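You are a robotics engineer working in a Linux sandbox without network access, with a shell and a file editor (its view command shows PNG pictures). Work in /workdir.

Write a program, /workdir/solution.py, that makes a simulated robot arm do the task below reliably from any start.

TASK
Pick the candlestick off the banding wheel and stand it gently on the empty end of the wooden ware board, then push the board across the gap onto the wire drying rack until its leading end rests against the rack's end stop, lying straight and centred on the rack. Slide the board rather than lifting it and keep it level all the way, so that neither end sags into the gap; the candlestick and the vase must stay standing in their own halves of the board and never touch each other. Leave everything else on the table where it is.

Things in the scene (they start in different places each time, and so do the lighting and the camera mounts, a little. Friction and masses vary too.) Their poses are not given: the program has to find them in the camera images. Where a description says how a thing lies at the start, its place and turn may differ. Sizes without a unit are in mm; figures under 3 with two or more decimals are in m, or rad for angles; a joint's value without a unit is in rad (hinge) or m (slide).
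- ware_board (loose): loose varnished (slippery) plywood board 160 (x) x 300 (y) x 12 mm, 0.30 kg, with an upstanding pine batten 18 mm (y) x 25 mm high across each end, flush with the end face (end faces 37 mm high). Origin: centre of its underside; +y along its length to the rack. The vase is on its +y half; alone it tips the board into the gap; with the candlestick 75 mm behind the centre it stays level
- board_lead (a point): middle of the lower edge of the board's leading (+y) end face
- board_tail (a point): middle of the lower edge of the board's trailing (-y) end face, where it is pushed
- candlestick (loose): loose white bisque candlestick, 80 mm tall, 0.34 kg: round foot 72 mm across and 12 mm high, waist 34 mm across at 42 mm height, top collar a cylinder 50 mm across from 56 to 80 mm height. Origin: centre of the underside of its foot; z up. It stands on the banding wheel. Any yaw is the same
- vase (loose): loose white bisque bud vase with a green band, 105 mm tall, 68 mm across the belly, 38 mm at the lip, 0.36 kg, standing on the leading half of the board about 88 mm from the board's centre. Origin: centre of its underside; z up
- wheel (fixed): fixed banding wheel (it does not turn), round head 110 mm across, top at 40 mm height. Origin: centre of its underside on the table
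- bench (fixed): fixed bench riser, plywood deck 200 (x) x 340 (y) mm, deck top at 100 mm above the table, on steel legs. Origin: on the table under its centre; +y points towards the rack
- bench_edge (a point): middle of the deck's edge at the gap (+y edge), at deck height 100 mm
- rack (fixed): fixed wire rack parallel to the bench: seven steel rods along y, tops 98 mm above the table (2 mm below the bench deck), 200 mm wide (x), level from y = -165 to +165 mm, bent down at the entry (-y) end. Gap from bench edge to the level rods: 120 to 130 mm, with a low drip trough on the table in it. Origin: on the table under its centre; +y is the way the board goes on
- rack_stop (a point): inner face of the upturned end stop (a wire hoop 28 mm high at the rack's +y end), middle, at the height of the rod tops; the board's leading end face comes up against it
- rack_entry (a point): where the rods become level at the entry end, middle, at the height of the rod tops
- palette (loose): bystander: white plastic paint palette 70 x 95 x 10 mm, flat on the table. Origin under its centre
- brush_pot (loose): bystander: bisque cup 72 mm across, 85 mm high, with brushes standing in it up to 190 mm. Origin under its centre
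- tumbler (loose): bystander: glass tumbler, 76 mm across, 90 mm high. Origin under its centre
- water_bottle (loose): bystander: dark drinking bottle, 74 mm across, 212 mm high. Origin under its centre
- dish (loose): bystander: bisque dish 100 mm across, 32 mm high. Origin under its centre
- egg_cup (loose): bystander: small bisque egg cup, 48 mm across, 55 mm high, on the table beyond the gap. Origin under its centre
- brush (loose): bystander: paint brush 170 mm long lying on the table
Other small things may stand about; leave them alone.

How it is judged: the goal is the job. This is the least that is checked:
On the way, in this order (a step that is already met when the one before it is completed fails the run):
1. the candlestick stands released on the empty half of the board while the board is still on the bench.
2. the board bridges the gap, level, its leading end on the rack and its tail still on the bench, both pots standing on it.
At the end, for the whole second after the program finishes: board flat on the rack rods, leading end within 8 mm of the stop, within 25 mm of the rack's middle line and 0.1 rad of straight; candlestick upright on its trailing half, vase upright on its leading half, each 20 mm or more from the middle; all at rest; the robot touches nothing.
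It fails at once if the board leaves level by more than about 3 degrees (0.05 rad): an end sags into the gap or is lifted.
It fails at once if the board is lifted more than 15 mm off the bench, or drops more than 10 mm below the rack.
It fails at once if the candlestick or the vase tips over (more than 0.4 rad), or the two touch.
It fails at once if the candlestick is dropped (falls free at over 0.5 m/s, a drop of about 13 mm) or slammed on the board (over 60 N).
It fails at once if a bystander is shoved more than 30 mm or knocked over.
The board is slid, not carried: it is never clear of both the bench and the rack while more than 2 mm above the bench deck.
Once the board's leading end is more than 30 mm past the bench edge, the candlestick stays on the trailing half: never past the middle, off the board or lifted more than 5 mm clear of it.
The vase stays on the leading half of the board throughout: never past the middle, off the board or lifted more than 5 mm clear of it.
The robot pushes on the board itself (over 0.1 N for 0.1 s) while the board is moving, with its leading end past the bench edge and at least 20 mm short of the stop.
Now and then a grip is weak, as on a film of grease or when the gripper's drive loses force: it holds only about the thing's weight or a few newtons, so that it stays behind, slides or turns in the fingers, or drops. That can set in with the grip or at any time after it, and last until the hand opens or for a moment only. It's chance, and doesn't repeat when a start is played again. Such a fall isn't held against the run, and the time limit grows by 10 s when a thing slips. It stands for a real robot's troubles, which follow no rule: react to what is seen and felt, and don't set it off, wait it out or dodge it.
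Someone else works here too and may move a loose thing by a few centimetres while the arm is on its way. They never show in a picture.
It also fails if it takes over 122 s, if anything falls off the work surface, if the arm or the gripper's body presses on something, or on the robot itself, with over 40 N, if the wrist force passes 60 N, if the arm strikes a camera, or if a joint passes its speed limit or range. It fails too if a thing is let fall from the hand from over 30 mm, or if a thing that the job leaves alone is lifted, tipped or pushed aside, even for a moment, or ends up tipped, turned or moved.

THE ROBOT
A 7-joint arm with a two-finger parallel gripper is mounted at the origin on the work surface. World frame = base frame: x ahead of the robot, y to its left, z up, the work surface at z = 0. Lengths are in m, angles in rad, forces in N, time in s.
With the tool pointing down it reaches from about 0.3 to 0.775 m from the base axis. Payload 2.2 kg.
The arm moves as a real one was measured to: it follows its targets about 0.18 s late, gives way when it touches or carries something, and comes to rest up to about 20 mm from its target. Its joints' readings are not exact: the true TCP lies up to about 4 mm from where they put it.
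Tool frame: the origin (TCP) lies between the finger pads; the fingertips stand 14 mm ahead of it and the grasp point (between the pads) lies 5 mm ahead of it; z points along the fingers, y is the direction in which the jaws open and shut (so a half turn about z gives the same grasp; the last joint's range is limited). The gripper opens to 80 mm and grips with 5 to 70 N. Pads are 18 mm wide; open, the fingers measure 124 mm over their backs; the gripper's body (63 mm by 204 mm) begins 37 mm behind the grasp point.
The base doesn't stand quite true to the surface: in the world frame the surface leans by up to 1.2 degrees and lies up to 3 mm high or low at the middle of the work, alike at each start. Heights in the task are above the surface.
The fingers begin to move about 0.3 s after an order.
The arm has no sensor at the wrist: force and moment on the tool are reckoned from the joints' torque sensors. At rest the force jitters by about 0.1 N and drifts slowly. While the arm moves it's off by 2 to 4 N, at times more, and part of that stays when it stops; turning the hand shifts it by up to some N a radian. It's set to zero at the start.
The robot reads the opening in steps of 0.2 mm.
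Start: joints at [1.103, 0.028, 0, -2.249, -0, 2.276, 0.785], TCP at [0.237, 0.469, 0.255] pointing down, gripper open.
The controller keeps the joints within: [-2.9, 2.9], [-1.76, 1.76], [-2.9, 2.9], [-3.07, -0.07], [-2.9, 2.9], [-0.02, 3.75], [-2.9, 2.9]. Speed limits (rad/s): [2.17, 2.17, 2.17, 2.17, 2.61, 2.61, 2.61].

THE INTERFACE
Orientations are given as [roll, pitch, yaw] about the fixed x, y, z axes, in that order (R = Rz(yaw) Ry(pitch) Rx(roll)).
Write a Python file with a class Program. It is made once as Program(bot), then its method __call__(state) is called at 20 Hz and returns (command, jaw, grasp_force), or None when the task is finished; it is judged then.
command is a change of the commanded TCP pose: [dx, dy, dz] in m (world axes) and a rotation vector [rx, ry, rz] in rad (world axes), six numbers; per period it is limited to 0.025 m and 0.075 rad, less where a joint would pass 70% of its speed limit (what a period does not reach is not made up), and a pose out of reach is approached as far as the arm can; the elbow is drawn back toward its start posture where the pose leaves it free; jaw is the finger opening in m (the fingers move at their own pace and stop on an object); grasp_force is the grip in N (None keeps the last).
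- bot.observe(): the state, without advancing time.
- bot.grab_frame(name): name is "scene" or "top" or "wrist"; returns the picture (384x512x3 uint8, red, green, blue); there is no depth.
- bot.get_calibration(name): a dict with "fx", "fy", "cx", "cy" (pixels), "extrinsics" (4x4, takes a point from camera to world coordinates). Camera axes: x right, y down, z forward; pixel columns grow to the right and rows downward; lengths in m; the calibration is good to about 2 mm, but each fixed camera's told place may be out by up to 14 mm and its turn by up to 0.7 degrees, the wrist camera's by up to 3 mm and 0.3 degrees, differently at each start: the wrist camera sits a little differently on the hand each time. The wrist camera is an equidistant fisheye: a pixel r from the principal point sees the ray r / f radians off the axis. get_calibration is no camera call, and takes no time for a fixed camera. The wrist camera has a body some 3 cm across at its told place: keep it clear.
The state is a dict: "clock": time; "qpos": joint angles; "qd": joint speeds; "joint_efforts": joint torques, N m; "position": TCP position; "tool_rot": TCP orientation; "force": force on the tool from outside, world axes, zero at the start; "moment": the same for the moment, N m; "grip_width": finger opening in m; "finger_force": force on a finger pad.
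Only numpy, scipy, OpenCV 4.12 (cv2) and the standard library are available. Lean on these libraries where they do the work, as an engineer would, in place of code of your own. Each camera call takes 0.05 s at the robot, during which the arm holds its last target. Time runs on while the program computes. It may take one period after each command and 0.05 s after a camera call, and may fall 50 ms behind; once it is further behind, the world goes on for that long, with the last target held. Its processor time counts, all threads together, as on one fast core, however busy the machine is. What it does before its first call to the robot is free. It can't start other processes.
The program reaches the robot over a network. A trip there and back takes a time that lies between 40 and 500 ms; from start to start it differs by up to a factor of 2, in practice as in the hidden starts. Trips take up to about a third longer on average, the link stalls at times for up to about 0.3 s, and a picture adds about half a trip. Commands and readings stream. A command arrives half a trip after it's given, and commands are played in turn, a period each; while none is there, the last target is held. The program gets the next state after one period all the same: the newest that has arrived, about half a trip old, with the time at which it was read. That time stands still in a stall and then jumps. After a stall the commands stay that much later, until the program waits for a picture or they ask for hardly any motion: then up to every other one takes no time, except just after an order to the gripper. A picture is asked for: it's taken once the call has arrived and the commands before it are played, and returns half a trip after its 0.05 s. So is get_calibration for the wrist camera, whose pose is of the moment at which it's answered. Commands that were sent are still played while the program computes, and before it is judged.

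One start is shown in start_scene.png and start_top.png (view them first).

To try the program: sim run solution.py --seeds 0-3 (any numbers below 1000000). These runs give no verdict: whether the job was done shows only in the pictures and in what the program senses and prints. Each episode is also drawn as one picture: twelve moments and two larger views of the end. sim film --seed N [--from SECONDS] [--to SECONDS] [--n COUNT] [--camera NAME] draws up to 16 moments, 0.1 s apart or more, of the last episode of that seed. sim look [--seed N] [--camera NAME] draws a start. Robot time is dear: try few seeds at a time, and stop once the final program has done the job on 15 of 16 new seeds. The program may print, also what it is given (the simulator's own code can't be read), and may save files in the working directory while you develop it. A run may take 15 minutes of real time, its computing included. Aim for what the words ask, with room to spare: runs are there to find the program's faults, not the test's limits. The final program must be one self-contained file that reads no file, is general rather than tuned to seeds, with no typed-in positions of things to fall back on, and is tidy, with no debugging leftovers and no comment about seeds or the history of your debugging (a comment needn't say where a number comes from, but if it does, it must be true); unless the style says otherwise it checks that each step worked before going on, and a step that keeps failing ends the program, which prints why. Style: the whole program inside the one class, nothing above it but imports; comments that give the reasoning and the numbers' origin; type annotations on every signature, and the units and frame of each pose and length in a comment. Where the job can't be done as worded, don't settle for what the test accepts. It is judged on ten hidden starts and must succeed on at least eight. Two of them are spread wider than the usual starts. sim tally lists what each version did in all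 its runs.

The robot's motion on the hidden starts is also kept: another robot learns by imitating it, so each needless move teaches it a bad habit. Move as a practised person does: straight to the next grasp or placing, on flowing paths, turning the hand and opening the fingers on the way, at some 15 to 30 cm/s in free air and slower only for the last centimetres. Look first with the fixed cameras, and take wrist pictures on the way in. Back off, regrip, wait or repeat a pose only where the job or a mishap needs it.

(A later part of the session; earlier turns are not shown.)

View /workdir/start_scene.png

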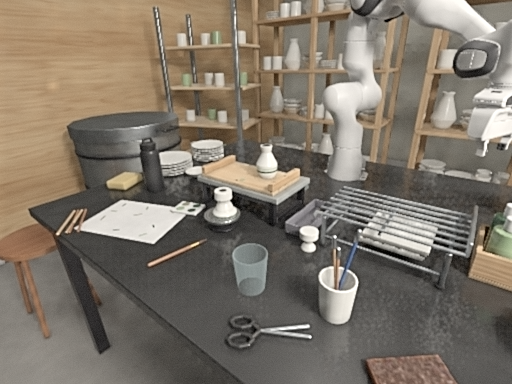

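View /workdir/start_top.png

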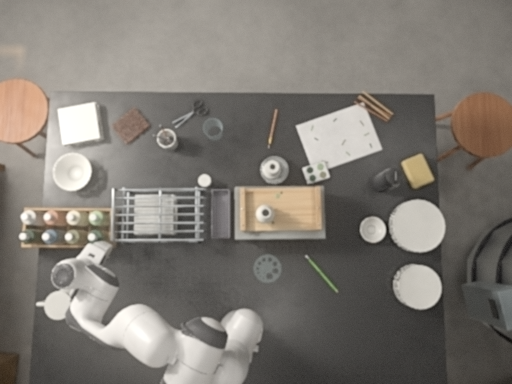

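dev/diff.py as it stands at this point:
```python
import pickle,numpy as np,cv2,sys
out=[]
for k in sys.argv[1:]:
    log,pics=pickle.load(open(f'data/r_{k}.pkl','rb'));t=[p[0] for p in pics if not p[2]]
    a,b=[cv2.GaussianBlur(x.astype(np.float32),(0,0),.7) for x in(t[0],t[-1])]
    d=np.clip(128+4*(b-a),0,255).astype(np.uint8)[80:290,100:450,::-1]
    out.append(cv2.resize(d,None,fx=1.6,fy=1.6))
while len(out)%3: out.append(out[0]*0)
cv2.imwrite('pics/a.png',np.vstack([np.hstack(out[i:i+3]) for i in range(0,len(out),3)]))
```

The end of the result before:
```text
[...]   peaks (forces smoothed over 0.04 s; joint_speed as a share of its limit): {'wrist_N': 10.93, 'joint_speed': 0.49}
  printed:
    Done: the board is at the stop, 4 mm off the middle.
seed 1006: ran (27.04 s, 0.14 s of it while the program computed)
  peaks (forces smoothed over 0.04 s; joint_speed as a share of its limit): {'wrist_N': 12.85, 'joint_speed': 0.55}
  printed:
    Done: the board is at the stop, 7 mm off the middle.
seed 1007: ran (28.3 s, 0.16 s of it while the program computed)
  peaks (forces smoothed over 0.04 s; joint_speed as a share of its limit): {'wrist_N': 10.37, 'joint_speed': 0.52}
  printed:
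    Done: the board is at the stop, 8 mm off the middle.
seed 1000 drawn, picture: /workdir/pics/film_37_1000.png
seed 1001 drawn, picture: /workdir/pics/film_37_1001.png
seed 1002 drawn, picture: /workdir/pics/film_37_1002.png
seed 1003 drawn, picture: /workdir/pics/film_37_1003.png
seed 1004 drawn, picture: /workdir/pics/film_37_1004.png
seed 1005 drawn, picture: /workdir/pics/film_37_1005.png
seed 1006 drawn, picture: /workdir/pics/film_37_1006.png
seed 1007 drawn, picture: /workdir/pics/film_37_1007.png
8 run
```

```bash
cd /workdir; cat > dev/ends.py <<'E'
import cv2,numpy as np,sys
o=[]
for f in sys.argv[1:]:
    im=cv2.imread(f);t=cv2.resize(im[790:990,720:1120],None,fx=1.5,fy=1.5,interpolation=cv2.INTER_CUBIC);s=cv2.resize(im[500:650,960:1200],(400,300),interpolation=cv2.INTER_CUBIC)
    r=np.hstack([s,t]);cv2.putText(r,f[-8:-4],(5,20),0,.7,(0,0,255),2);o.append(r)
cv2.imwrite('pics/a.png',np.vstack([np.hstack(o[i:i+2]) for i in range(0,len(o),2)]))
E
python3 dev/ends.py pics/film_37_*; sim film --seed 1006 --from 18.5 --to 24.5 --n 16 --camera scene
```

View /workdir/pics/a.png

```text
picture: /workdir/pics/part_2_1006.png
```

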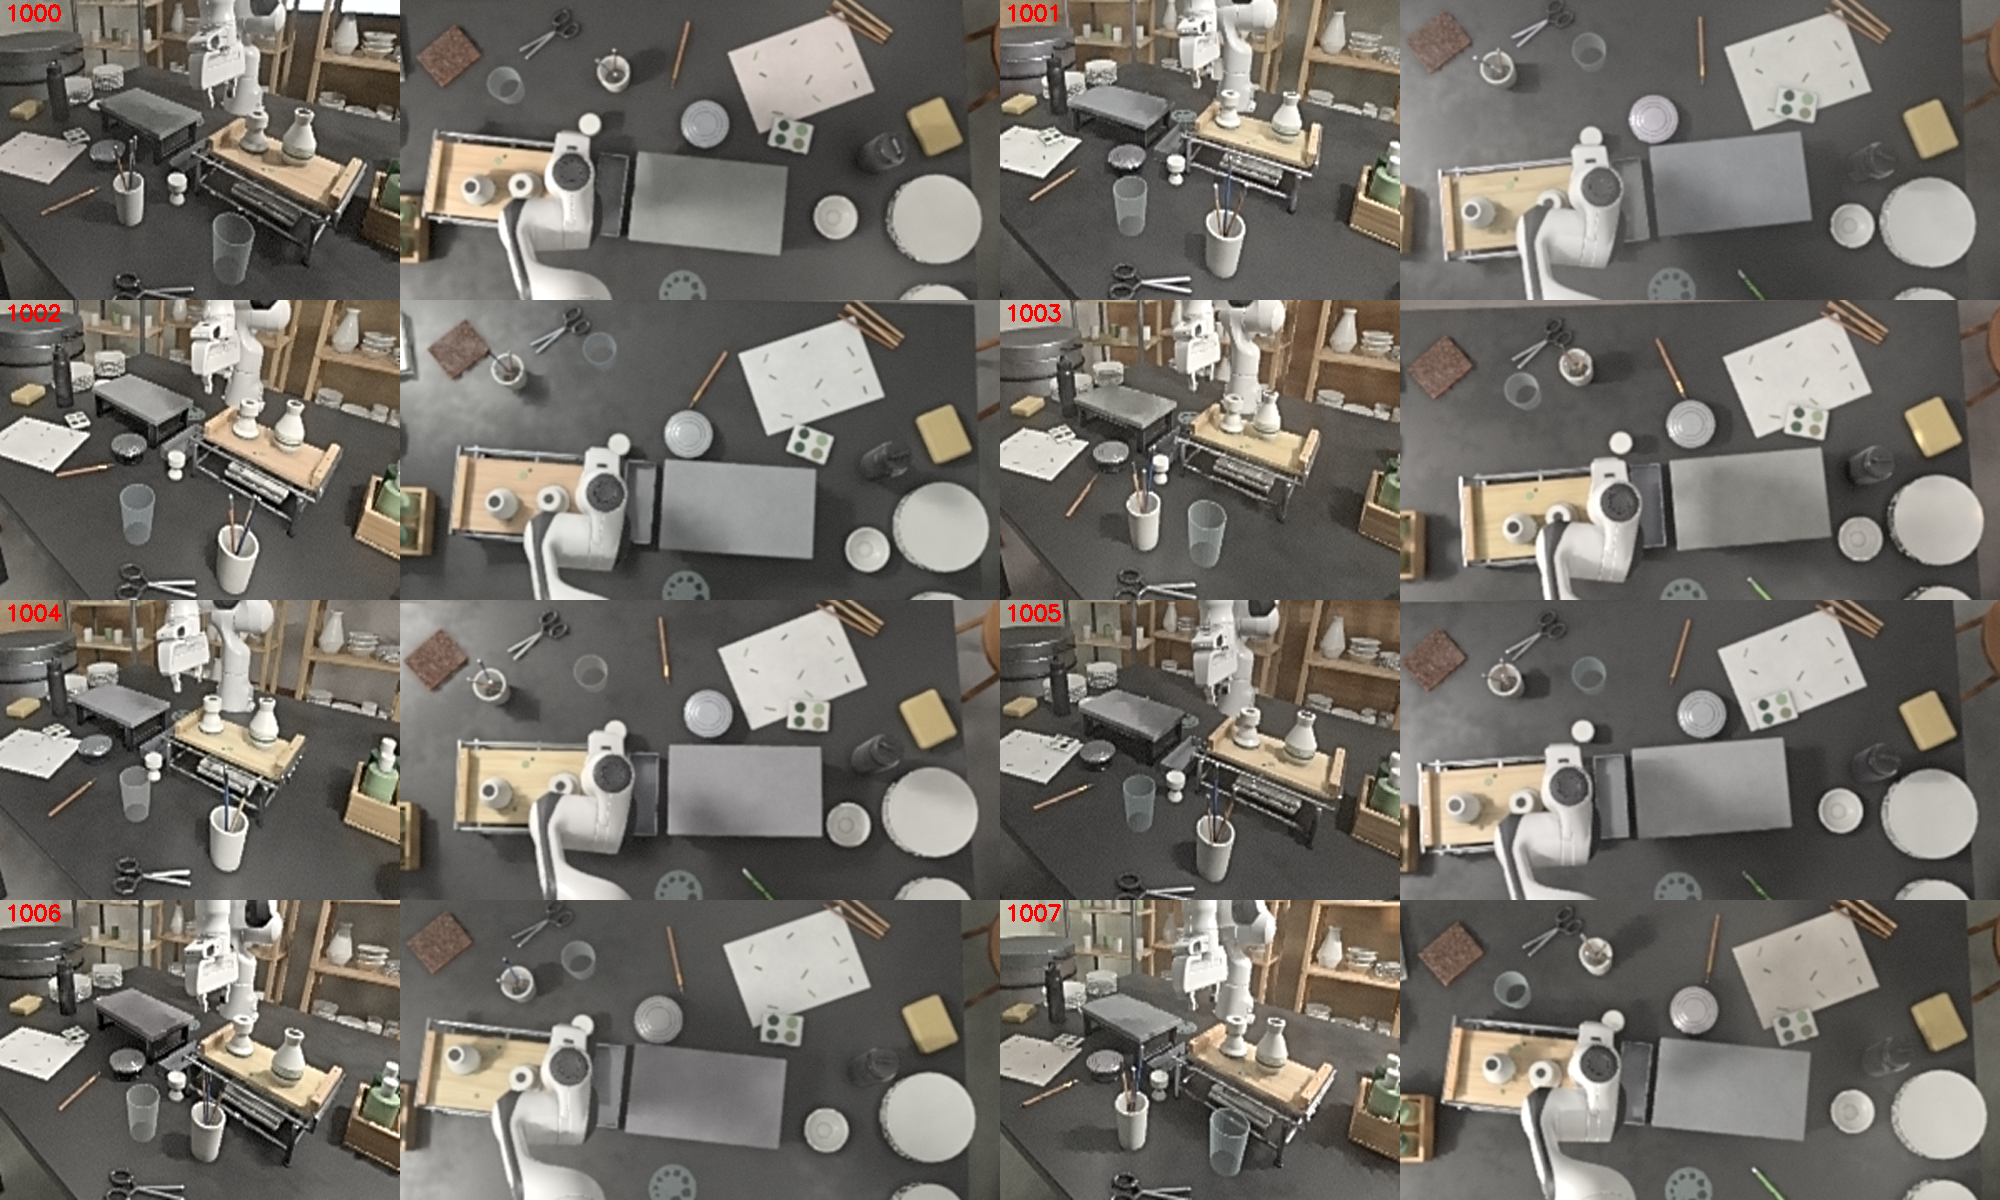

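```bash
cd /workdir; a=$(sim film --seed 1006 --from 18 --to 22.5 --n 16 --camera wrist | cut -d' ' -f2); b=$(sim film --seed 1007 --from 19 --to 23.5 --n 16 --camera wrist| cut -d' ' -f2); python3 -c "
import cv2,numpy as np;cv2.imwrite('pics/a.png',np.vstack([cv2.imread('$a'),cv2.imread('$b')]))"; sim run solution.py --seeds 1008-1015
```

View /workdir/pics/a.png

```text
seed 1008: ran (26.22 s, 0.17 s of it while the program computed)
  peaks (forces smoothed over 0.04 s; joint_speed as a share of its limit): {'wrist_N': 10.34, 'joint_speed': 0.5}
  printed:
    Done: the board is at the stop, 5 mm off the middle.
seed 1009: ran (28.77 s, 0.16 s of it while the program computed)
  peaks (forces smoothed over 0.04 s; joint_speed as a share of its limit): {'wrist_N': 10.13, 'joint_speed': 0.48}
  printed:
    Done: the board is at the stop, 5 mm off the middle.
seed 1010: ran (27.37 s, 0.2 s of it while the program computed)
  peaks (forces smoothed over 0.04 s; joint_speed as a share of its limit): {'wrist_N': 10.43, 'joint_speed': 0.53}
  printed:
    Done: the board is at the stop, 2 mm off the middle.
seed 1011: ran (28.66 s, 0.17 s of it while the program computed)
  peaks (forces smoothed over 0.04 s; joint_speed as a share of its limit): {'wrist_N': 9.9, 'joint_speed': 0.53}
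  printed:
    Done: the board is at the stop, 1 mm off the middle.
seed 1012: ran (28.28 s, 0.13 s of it while the program computed)
  peaks (forces smoothed over 0.04 s; joint_speed as a share of its limit): {'wrist_N': 10.05, 'joint_speed': 0.5}
  printed:
    Done: the board is at the stop, 3 mm off the middle.
seed 1013: ran (28.25 s, 0.15 s of it while the program computed)
  peaks (forces smoothed over 0.04 s; joint_speed as a share of its limit): {'wrist_N': 14.17, 'joint_speed': 0.51}
  printed:
    Done: the board is at the stop, 2 mm off the middle.
seed 1014: ran (27.17 s, 0.14 s of it while the program computed)
  peaks (forces smoothed over 0.04 s; joint_speed as a share of its limit): {'wrist_N': 11.37, 'joint_speed': 0.49}
  printed:
    Done: the board is at the stop, 4 mm off the middle.
seed 1015: ran (28.71 s, 0.17 s of it while the program computed)
  peaks (forces smoothed over 0.04 s; joint_speed as a share of its limit): {'wrist_N': 10.42, 'joint_speed': 0.48}
  printed:
    Done: the board is at the stop, 0 mm off the middle.
seed 1008 drawn, picture: /workdir/pics/film_45_1008.png
seed 1009 drawn, picture: /workdir/pics/film_45_1009.png
seed 1010 drawn, picture: /workdir/pics/film_45_1010.png
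seed 1011 drawn, picture: /workdir/pics/film_45_1011.png
seed 1012 drawn, picture: /workdir/pics/film_45_1012.png
seed 1013 drawn, picture: /workdir/pics/film_45_1013.png
seed 1014 drawn, picture: /workdir/pics/film_45_1014.png
seed 1015 drawn, picture: /workdir/pics/film_45_1015.png
8 run
```

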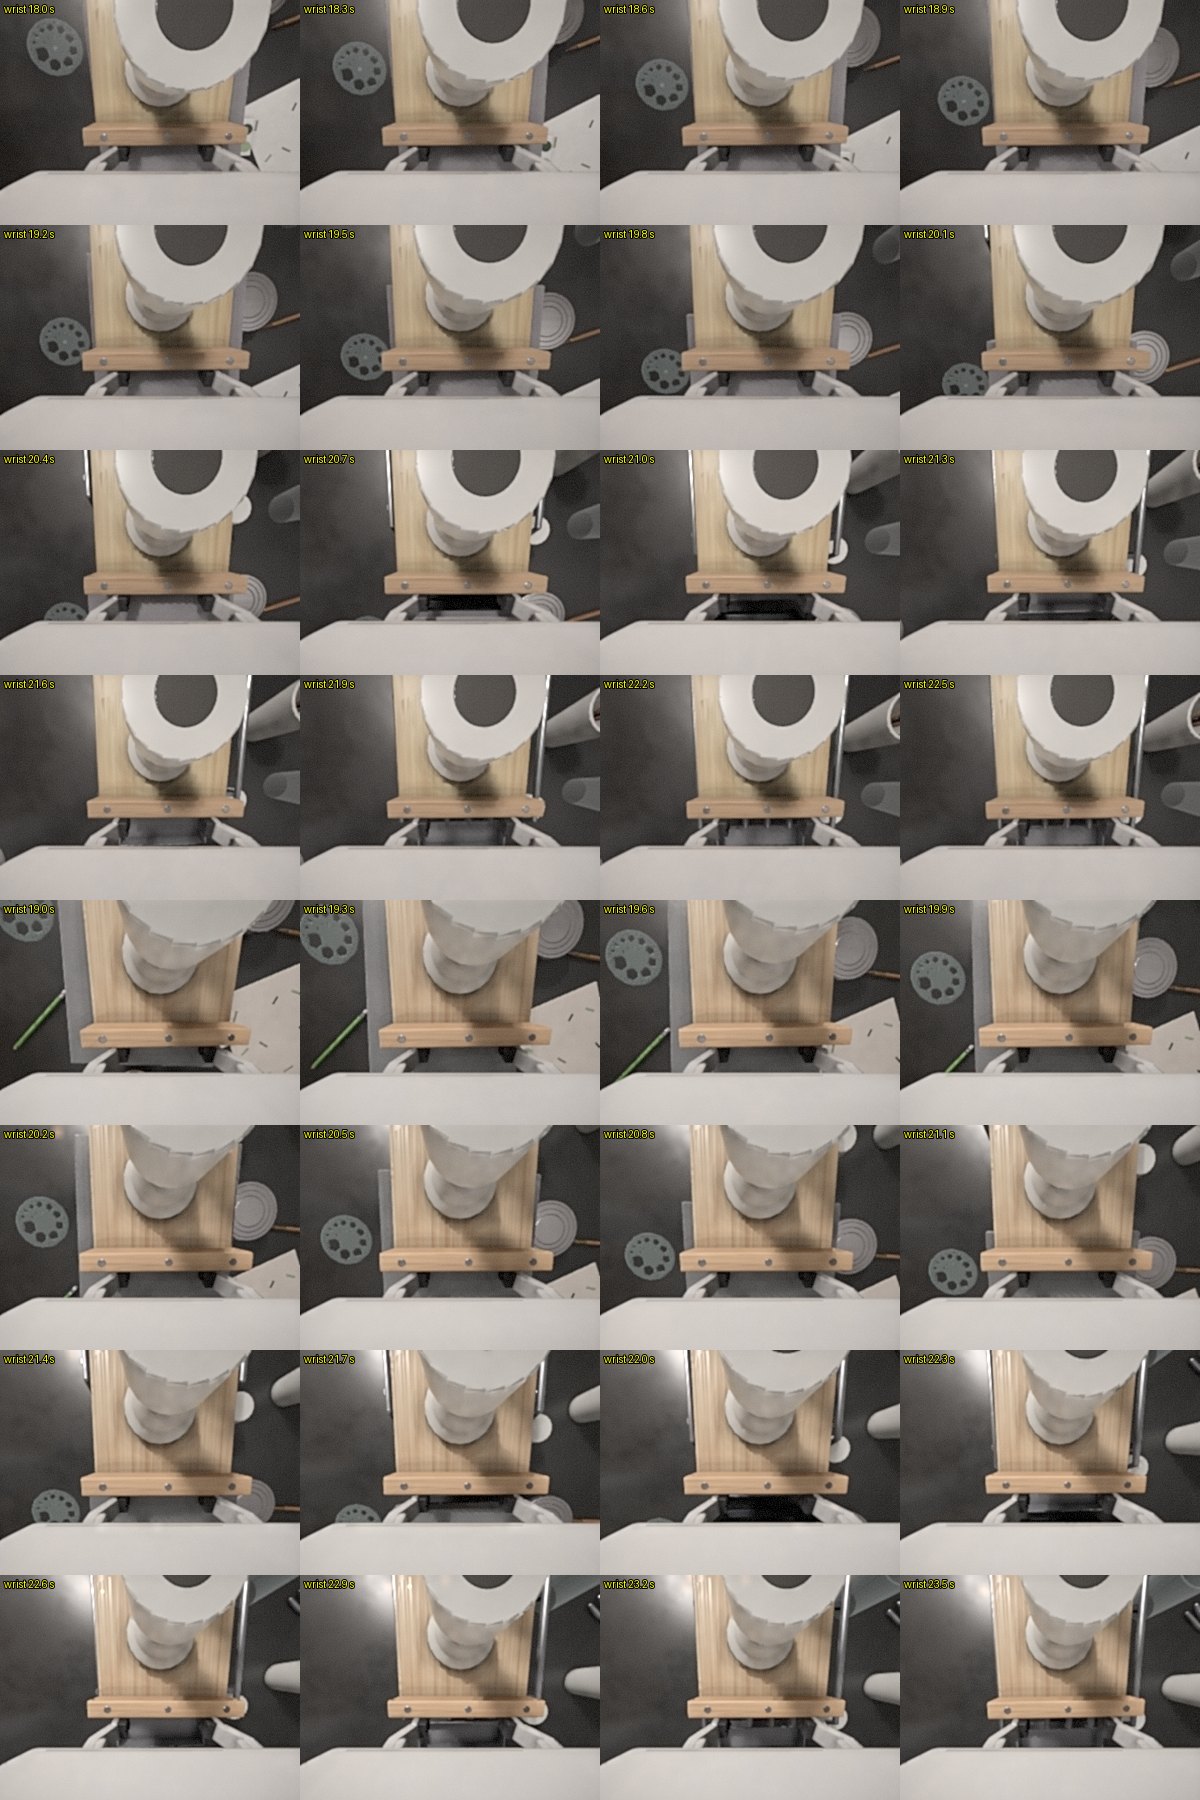

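```bash
cd /workdir; python3 dev/ends.py pics/film_45_*; sim tally | tail -20; sed -n 1,135p solution.py
```

View /workdir/pics/a.png

```text
versions 1-1: 2 runs
version 2, dev/probe1.py: 1 runs, on seeds 1; peak wrist force 1 N, highest fall 0 mm, largest shift of a thing to be left alone 0 mm
version 3, dev/probe2.py: 1 runs, on seeds 1; peak wrist force 28 N, highest fall 0 mm, largest shift of a thing to be left alone 0 mm
version 4, dev/wrap.py: 1 runs, on seeds 1; peak wrist force 5 N, highest fall 0 mm, largest shift of a thing to be left alone 0 mm
version 5, dev/wrap.py: 13 runs, on seeds 0,2-8,14,18-19,26,53; peak wrist force 11 N, highest fall 0 mm, largest shift of a thing to be left alone 0 mm
version 6, dev/wrap.py: 5 runs, on seeds 14,18-19,26,53; peak wrist force 12 N, highest fall 0 mm, largest shift of a thing to be left alone 0 mm
version 7, dev/dropA.py: 1 runs, on seeds 20; peak wrist force 14 N, highest fall 10 mm, largest shift of a thing to be left alone 0 mm
version 8, dev/dropB.py: 1 runs, on seeds 21; peak wrist force 4 N, highest fall 43 mm, largest shift of a thing to be left alone 0 mm
version 9, dev/dropC.py: 1 runs, on seeds 22; peak wrist force 5 N, highest fall 88 mm, largest shift of a thing to be left alone 123 mm
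version 10, dev/dropB.py: 1 runs, on seeds 21; peak wrist force 13 N, highest fall 0 mm, largest shift of a thing to be left alone 0 mm
version 11, dev/dropE.py: 1 runs, on seeds 23; peak wrist force 10 N, highest fall 24 mm, largest shift of a thing to be left alone 0 mm
version 12, dev/dropD.py: 1 runs, on seeds 24; peak wrist force 11 N, highest fall 9 mm, largest shift of a thing to be left alone 0 mm
version 13, solution.py as it stands: 16 runs, on seeds 1000-1015; peak wrist force 14 N, highest fall 0 mm, largest shift of a thing to be left alone 0 mm
from collections.abc import Callable, Generator
from typing import Any

import cv2
import numpy as np
from scipy.ndimage import gaussian_filter1d, grey_closing
from scipy.optimize import least_squares
from scipy.spatial.transform import Rotation


class Program:
    """Stands the candlestick on the ware board, then pushes the board onto the rack.

    The top camera gives the layout. Its places are good relative to each other but may be
    some 30 mm out as a whole, so whatever the hand touches is measured again with the wrist
    camera on the way in. The board is pushed with both open fingers: two contacts 80 mm
    apart make it follow the hand's place and heading.

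    Units are m, rad, s and N throughout.
    - hand pose: [x, y, z, roll - pi, pitch, yaw] of the TCP, world frame.
    - flat pose: [x, y, yaw] of the board's or the rack's centre, world frame; in its own
      frame x is across and +y is the way the board travels.
    - stick: [x, y, z] of the middle of the candlestick's top face, world frame.
    - height: above the work surface.
    """

    Steps = Generator[tuple, None, Any]  # a step of the job: yields one command a period
    View = dict[str, Any]  # a picture's layers together with its camera's calibration

    class Failure(Exception):
        """The job cannot go on; the text says why."""

    class Slip(Exception):
        """The candlestick got away. Arguments: what happened, and the stick to look near."""

    PERIOD = 0.05  # s
    TRIES = 4  # of placing the candlestick, and of pushing the board home

    # From the task: heights and sizes, m.
    DECK, BOARD_TOP, BATTEN_TOP, WHEEL_TOP = 0.100, 0.112, 0.137, 0.040
    HALF_WIDTH, HALF_LENGTH = 0.080, 0.150  # of the board
    STICK_HEIGHT, COLLAR, VASE_HEIGHT = 0.080, 0.050, 0.105
    STOP = 0.165  # y of the end stop, rack frame
    TIP_AHEAD, PAD_HALF_WIDTH, OPEN = 0.014, 0.009, 0.080  # of the gripper

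    # Measured in pictures, m.
    SOCKET_RADIUS = 0.012  # the dark disc in the candlestick's top
    ROD_PITCH = 0.032

    # The surface's lean, which is alike at each start, from touching rack, board and
    # candlestick: world z (m) at x = 0.5, y = 0, and the slopes along x and y.
    SURFACE = (0.0014, -0.012, -0.004)

    GRIP_FORCE = 35.0  # N, ten times the candlestick's weight
    GRIP_DEPTH = 0.017  # m, TCP below the top: pads on the collar, palm 15 mm clear

    # Heights of the TCP, m.
    LOOK_HEIGHT = 0.195  # the gripper's body (32 mm higher) clears vase and bottle
    CARRY_HEIGHT = 0.222  # the candlestick's foot (63 mm lower) clears the battens by 22 mm

    # Pushing. The bottle may stand 60 mm behind the board, so the wrist camera faces forward,
    # over the candlestick. The hand leans back (rad) to keep it some 15 mm clear of that: only
    # a little at the start, where the fingertips overlap the batten by 16 mm, and more once
    # away from the bottle, which lets the fingertips down to the middle of the end face.
    START_LEAN, START_HEIGHT = 0.14, 0.134
    PUSH_LEAN, PUSH_HEIGHT = 0.25, 0.129
    OVERTRAVEL = 0.030  # m of target past the stop; the arm gives way, pressing with about 10 N
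    AIM_OFF = 0.007  # m along the rack's +x; without it the board ends about that far to -x

    # Which axes of a hand pose have their following error corrected; never one in contact.
    FREE = np.array([1, 1, 1, 1, 1, 1])
    HOLD = np.array([0, 0, 0, 0, 0, 0])
    NOT_Y = np.array([1, 0, 1, 1, 1, 1])
    NOT_Z = np.array([1, 1, 0, 1, 1, 1])

    def __init__(self, bot: Any) -> None:
        self.bot = bot
        self.lens = bot.get_calibration("wrist")
        self.state = bot.observe()
        self.mount = np.linalg.inv(self._tool_frame()) @ self.lens["extrinsics"]  # camera to tool
        self.jaw = self.OPEN  # m
        self.delay = 0.55  # s from a command to its effect showing in the state; learnt on the way
        self.board = np.zeros(3)  # flat pose, as the hand and its camera see it
        self.board_top = np.zeros(3)  # flat pose, as the top camera sees it
        self._restart_following()
        self.steps = self._job()

    def __call__(self, state: dict[str, Any]) -> tuple | None:
        if state["clock"] >= self.state["clock"]:
            self.state = state
        try:
            return next(self.steps, None)
        except self.Failure as reason:
            print(f"Stopped: {reason}.")
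            return None

    # ------------------------------------------------------------------ the job

    def _job(self) -> Steps:
        """Surveys the table, loads the board and pushes it home."""
        top = self._top_view()
        self.board = self.board_top = self._search_board(top)
        rack = self._find_rack(top, self.board)
        # The gap is up to 130 mm and the board's half 150 mm, so the load must balance near the
        # middle: 5 mm behind it, as the push tips the board forward. The 0.34 kg candlestick
        # offsets the 0.36 kg vase (1 kg in all), within limits that keep it clear of the vase
        # and its foot 13 mm from the batten. spot is its y in the board frame.
        vase_y = self._find_vase(top, self.board)[1]
        spot = float(np.clip((-0.005 - 0.36 * vase_y) / 0.34, -0.083, -0.065))
        yield from self._load_board(self._search_stick(top, self.board), spot)
        yield from self._push_home(rack)

    def _load_board(self, stick: np.ndarray, spot: float) -> Steps:
        """Gets the candlestick from near stick to y = spot in the board frame."""
        for attempt in range(self.TRIES):
            seen = yield from self._approach(stick)
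            if attempt == 0:  # the top camera is as far out for the board as for the candlestick
                self.board = self.board + [*(seen - stick)[:2], 0]
            try:
                if self._well_placed(seen, spot):
                    self._update_board_top()
                else:
                    yield from self._grip(seen)
                    held = yield from self._carry(seen)
                    yield from self._set_down(held, spot)
                stick = yield from self._inspect(spot)
                if self._well_placed(stick, spot):
                    return
                print("The candlestick stands off its place; moving it.")
            except self.Slip as slip:
                mishap, stick = slip.args
                print(f"{mishap}; looking for it again.")
        raise self.Failure(f"the candlestick is not in its place after {self.TRIES} tries")

    def _push_home(self, rack: np.ndarray) -> Steps:
```

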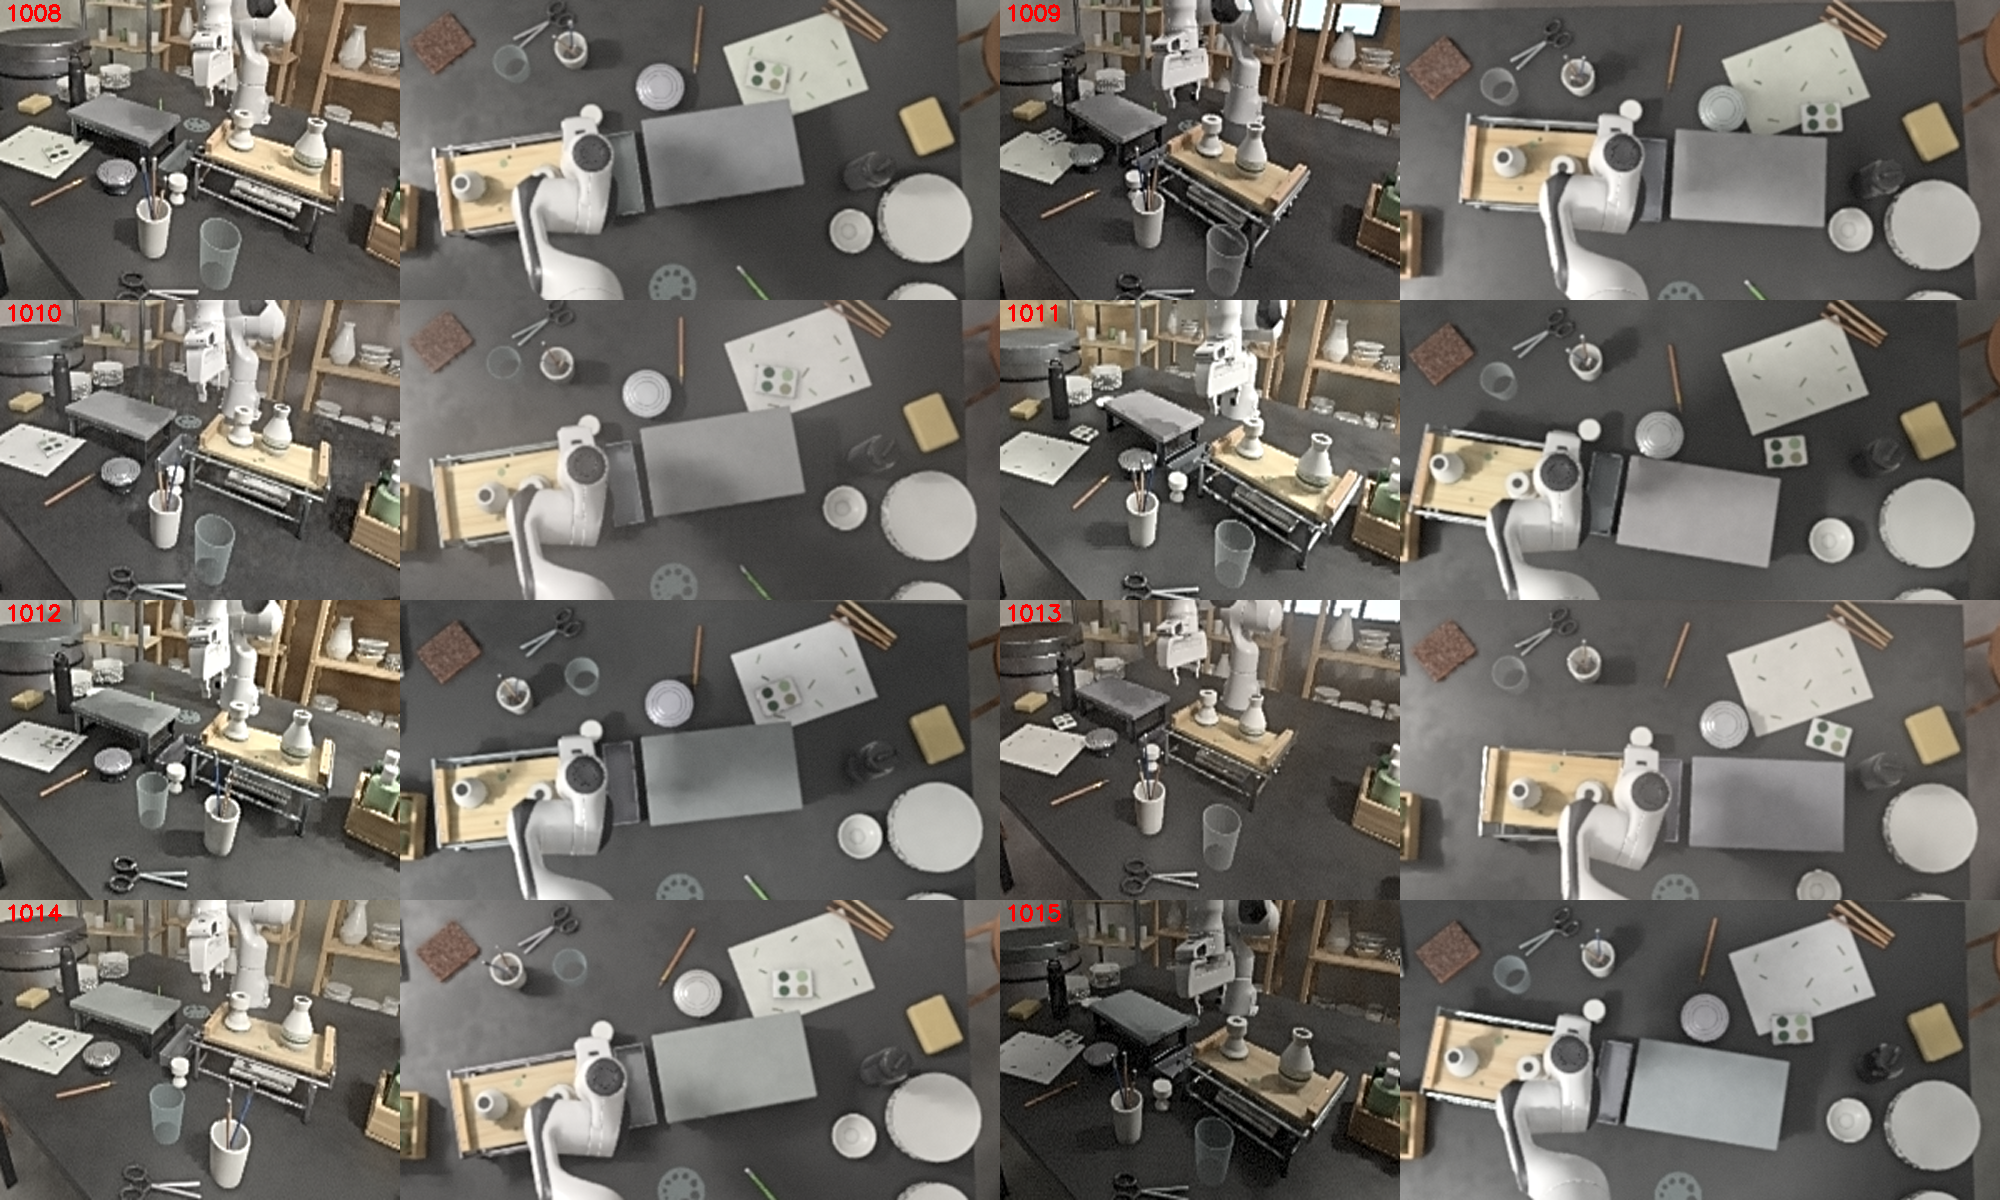

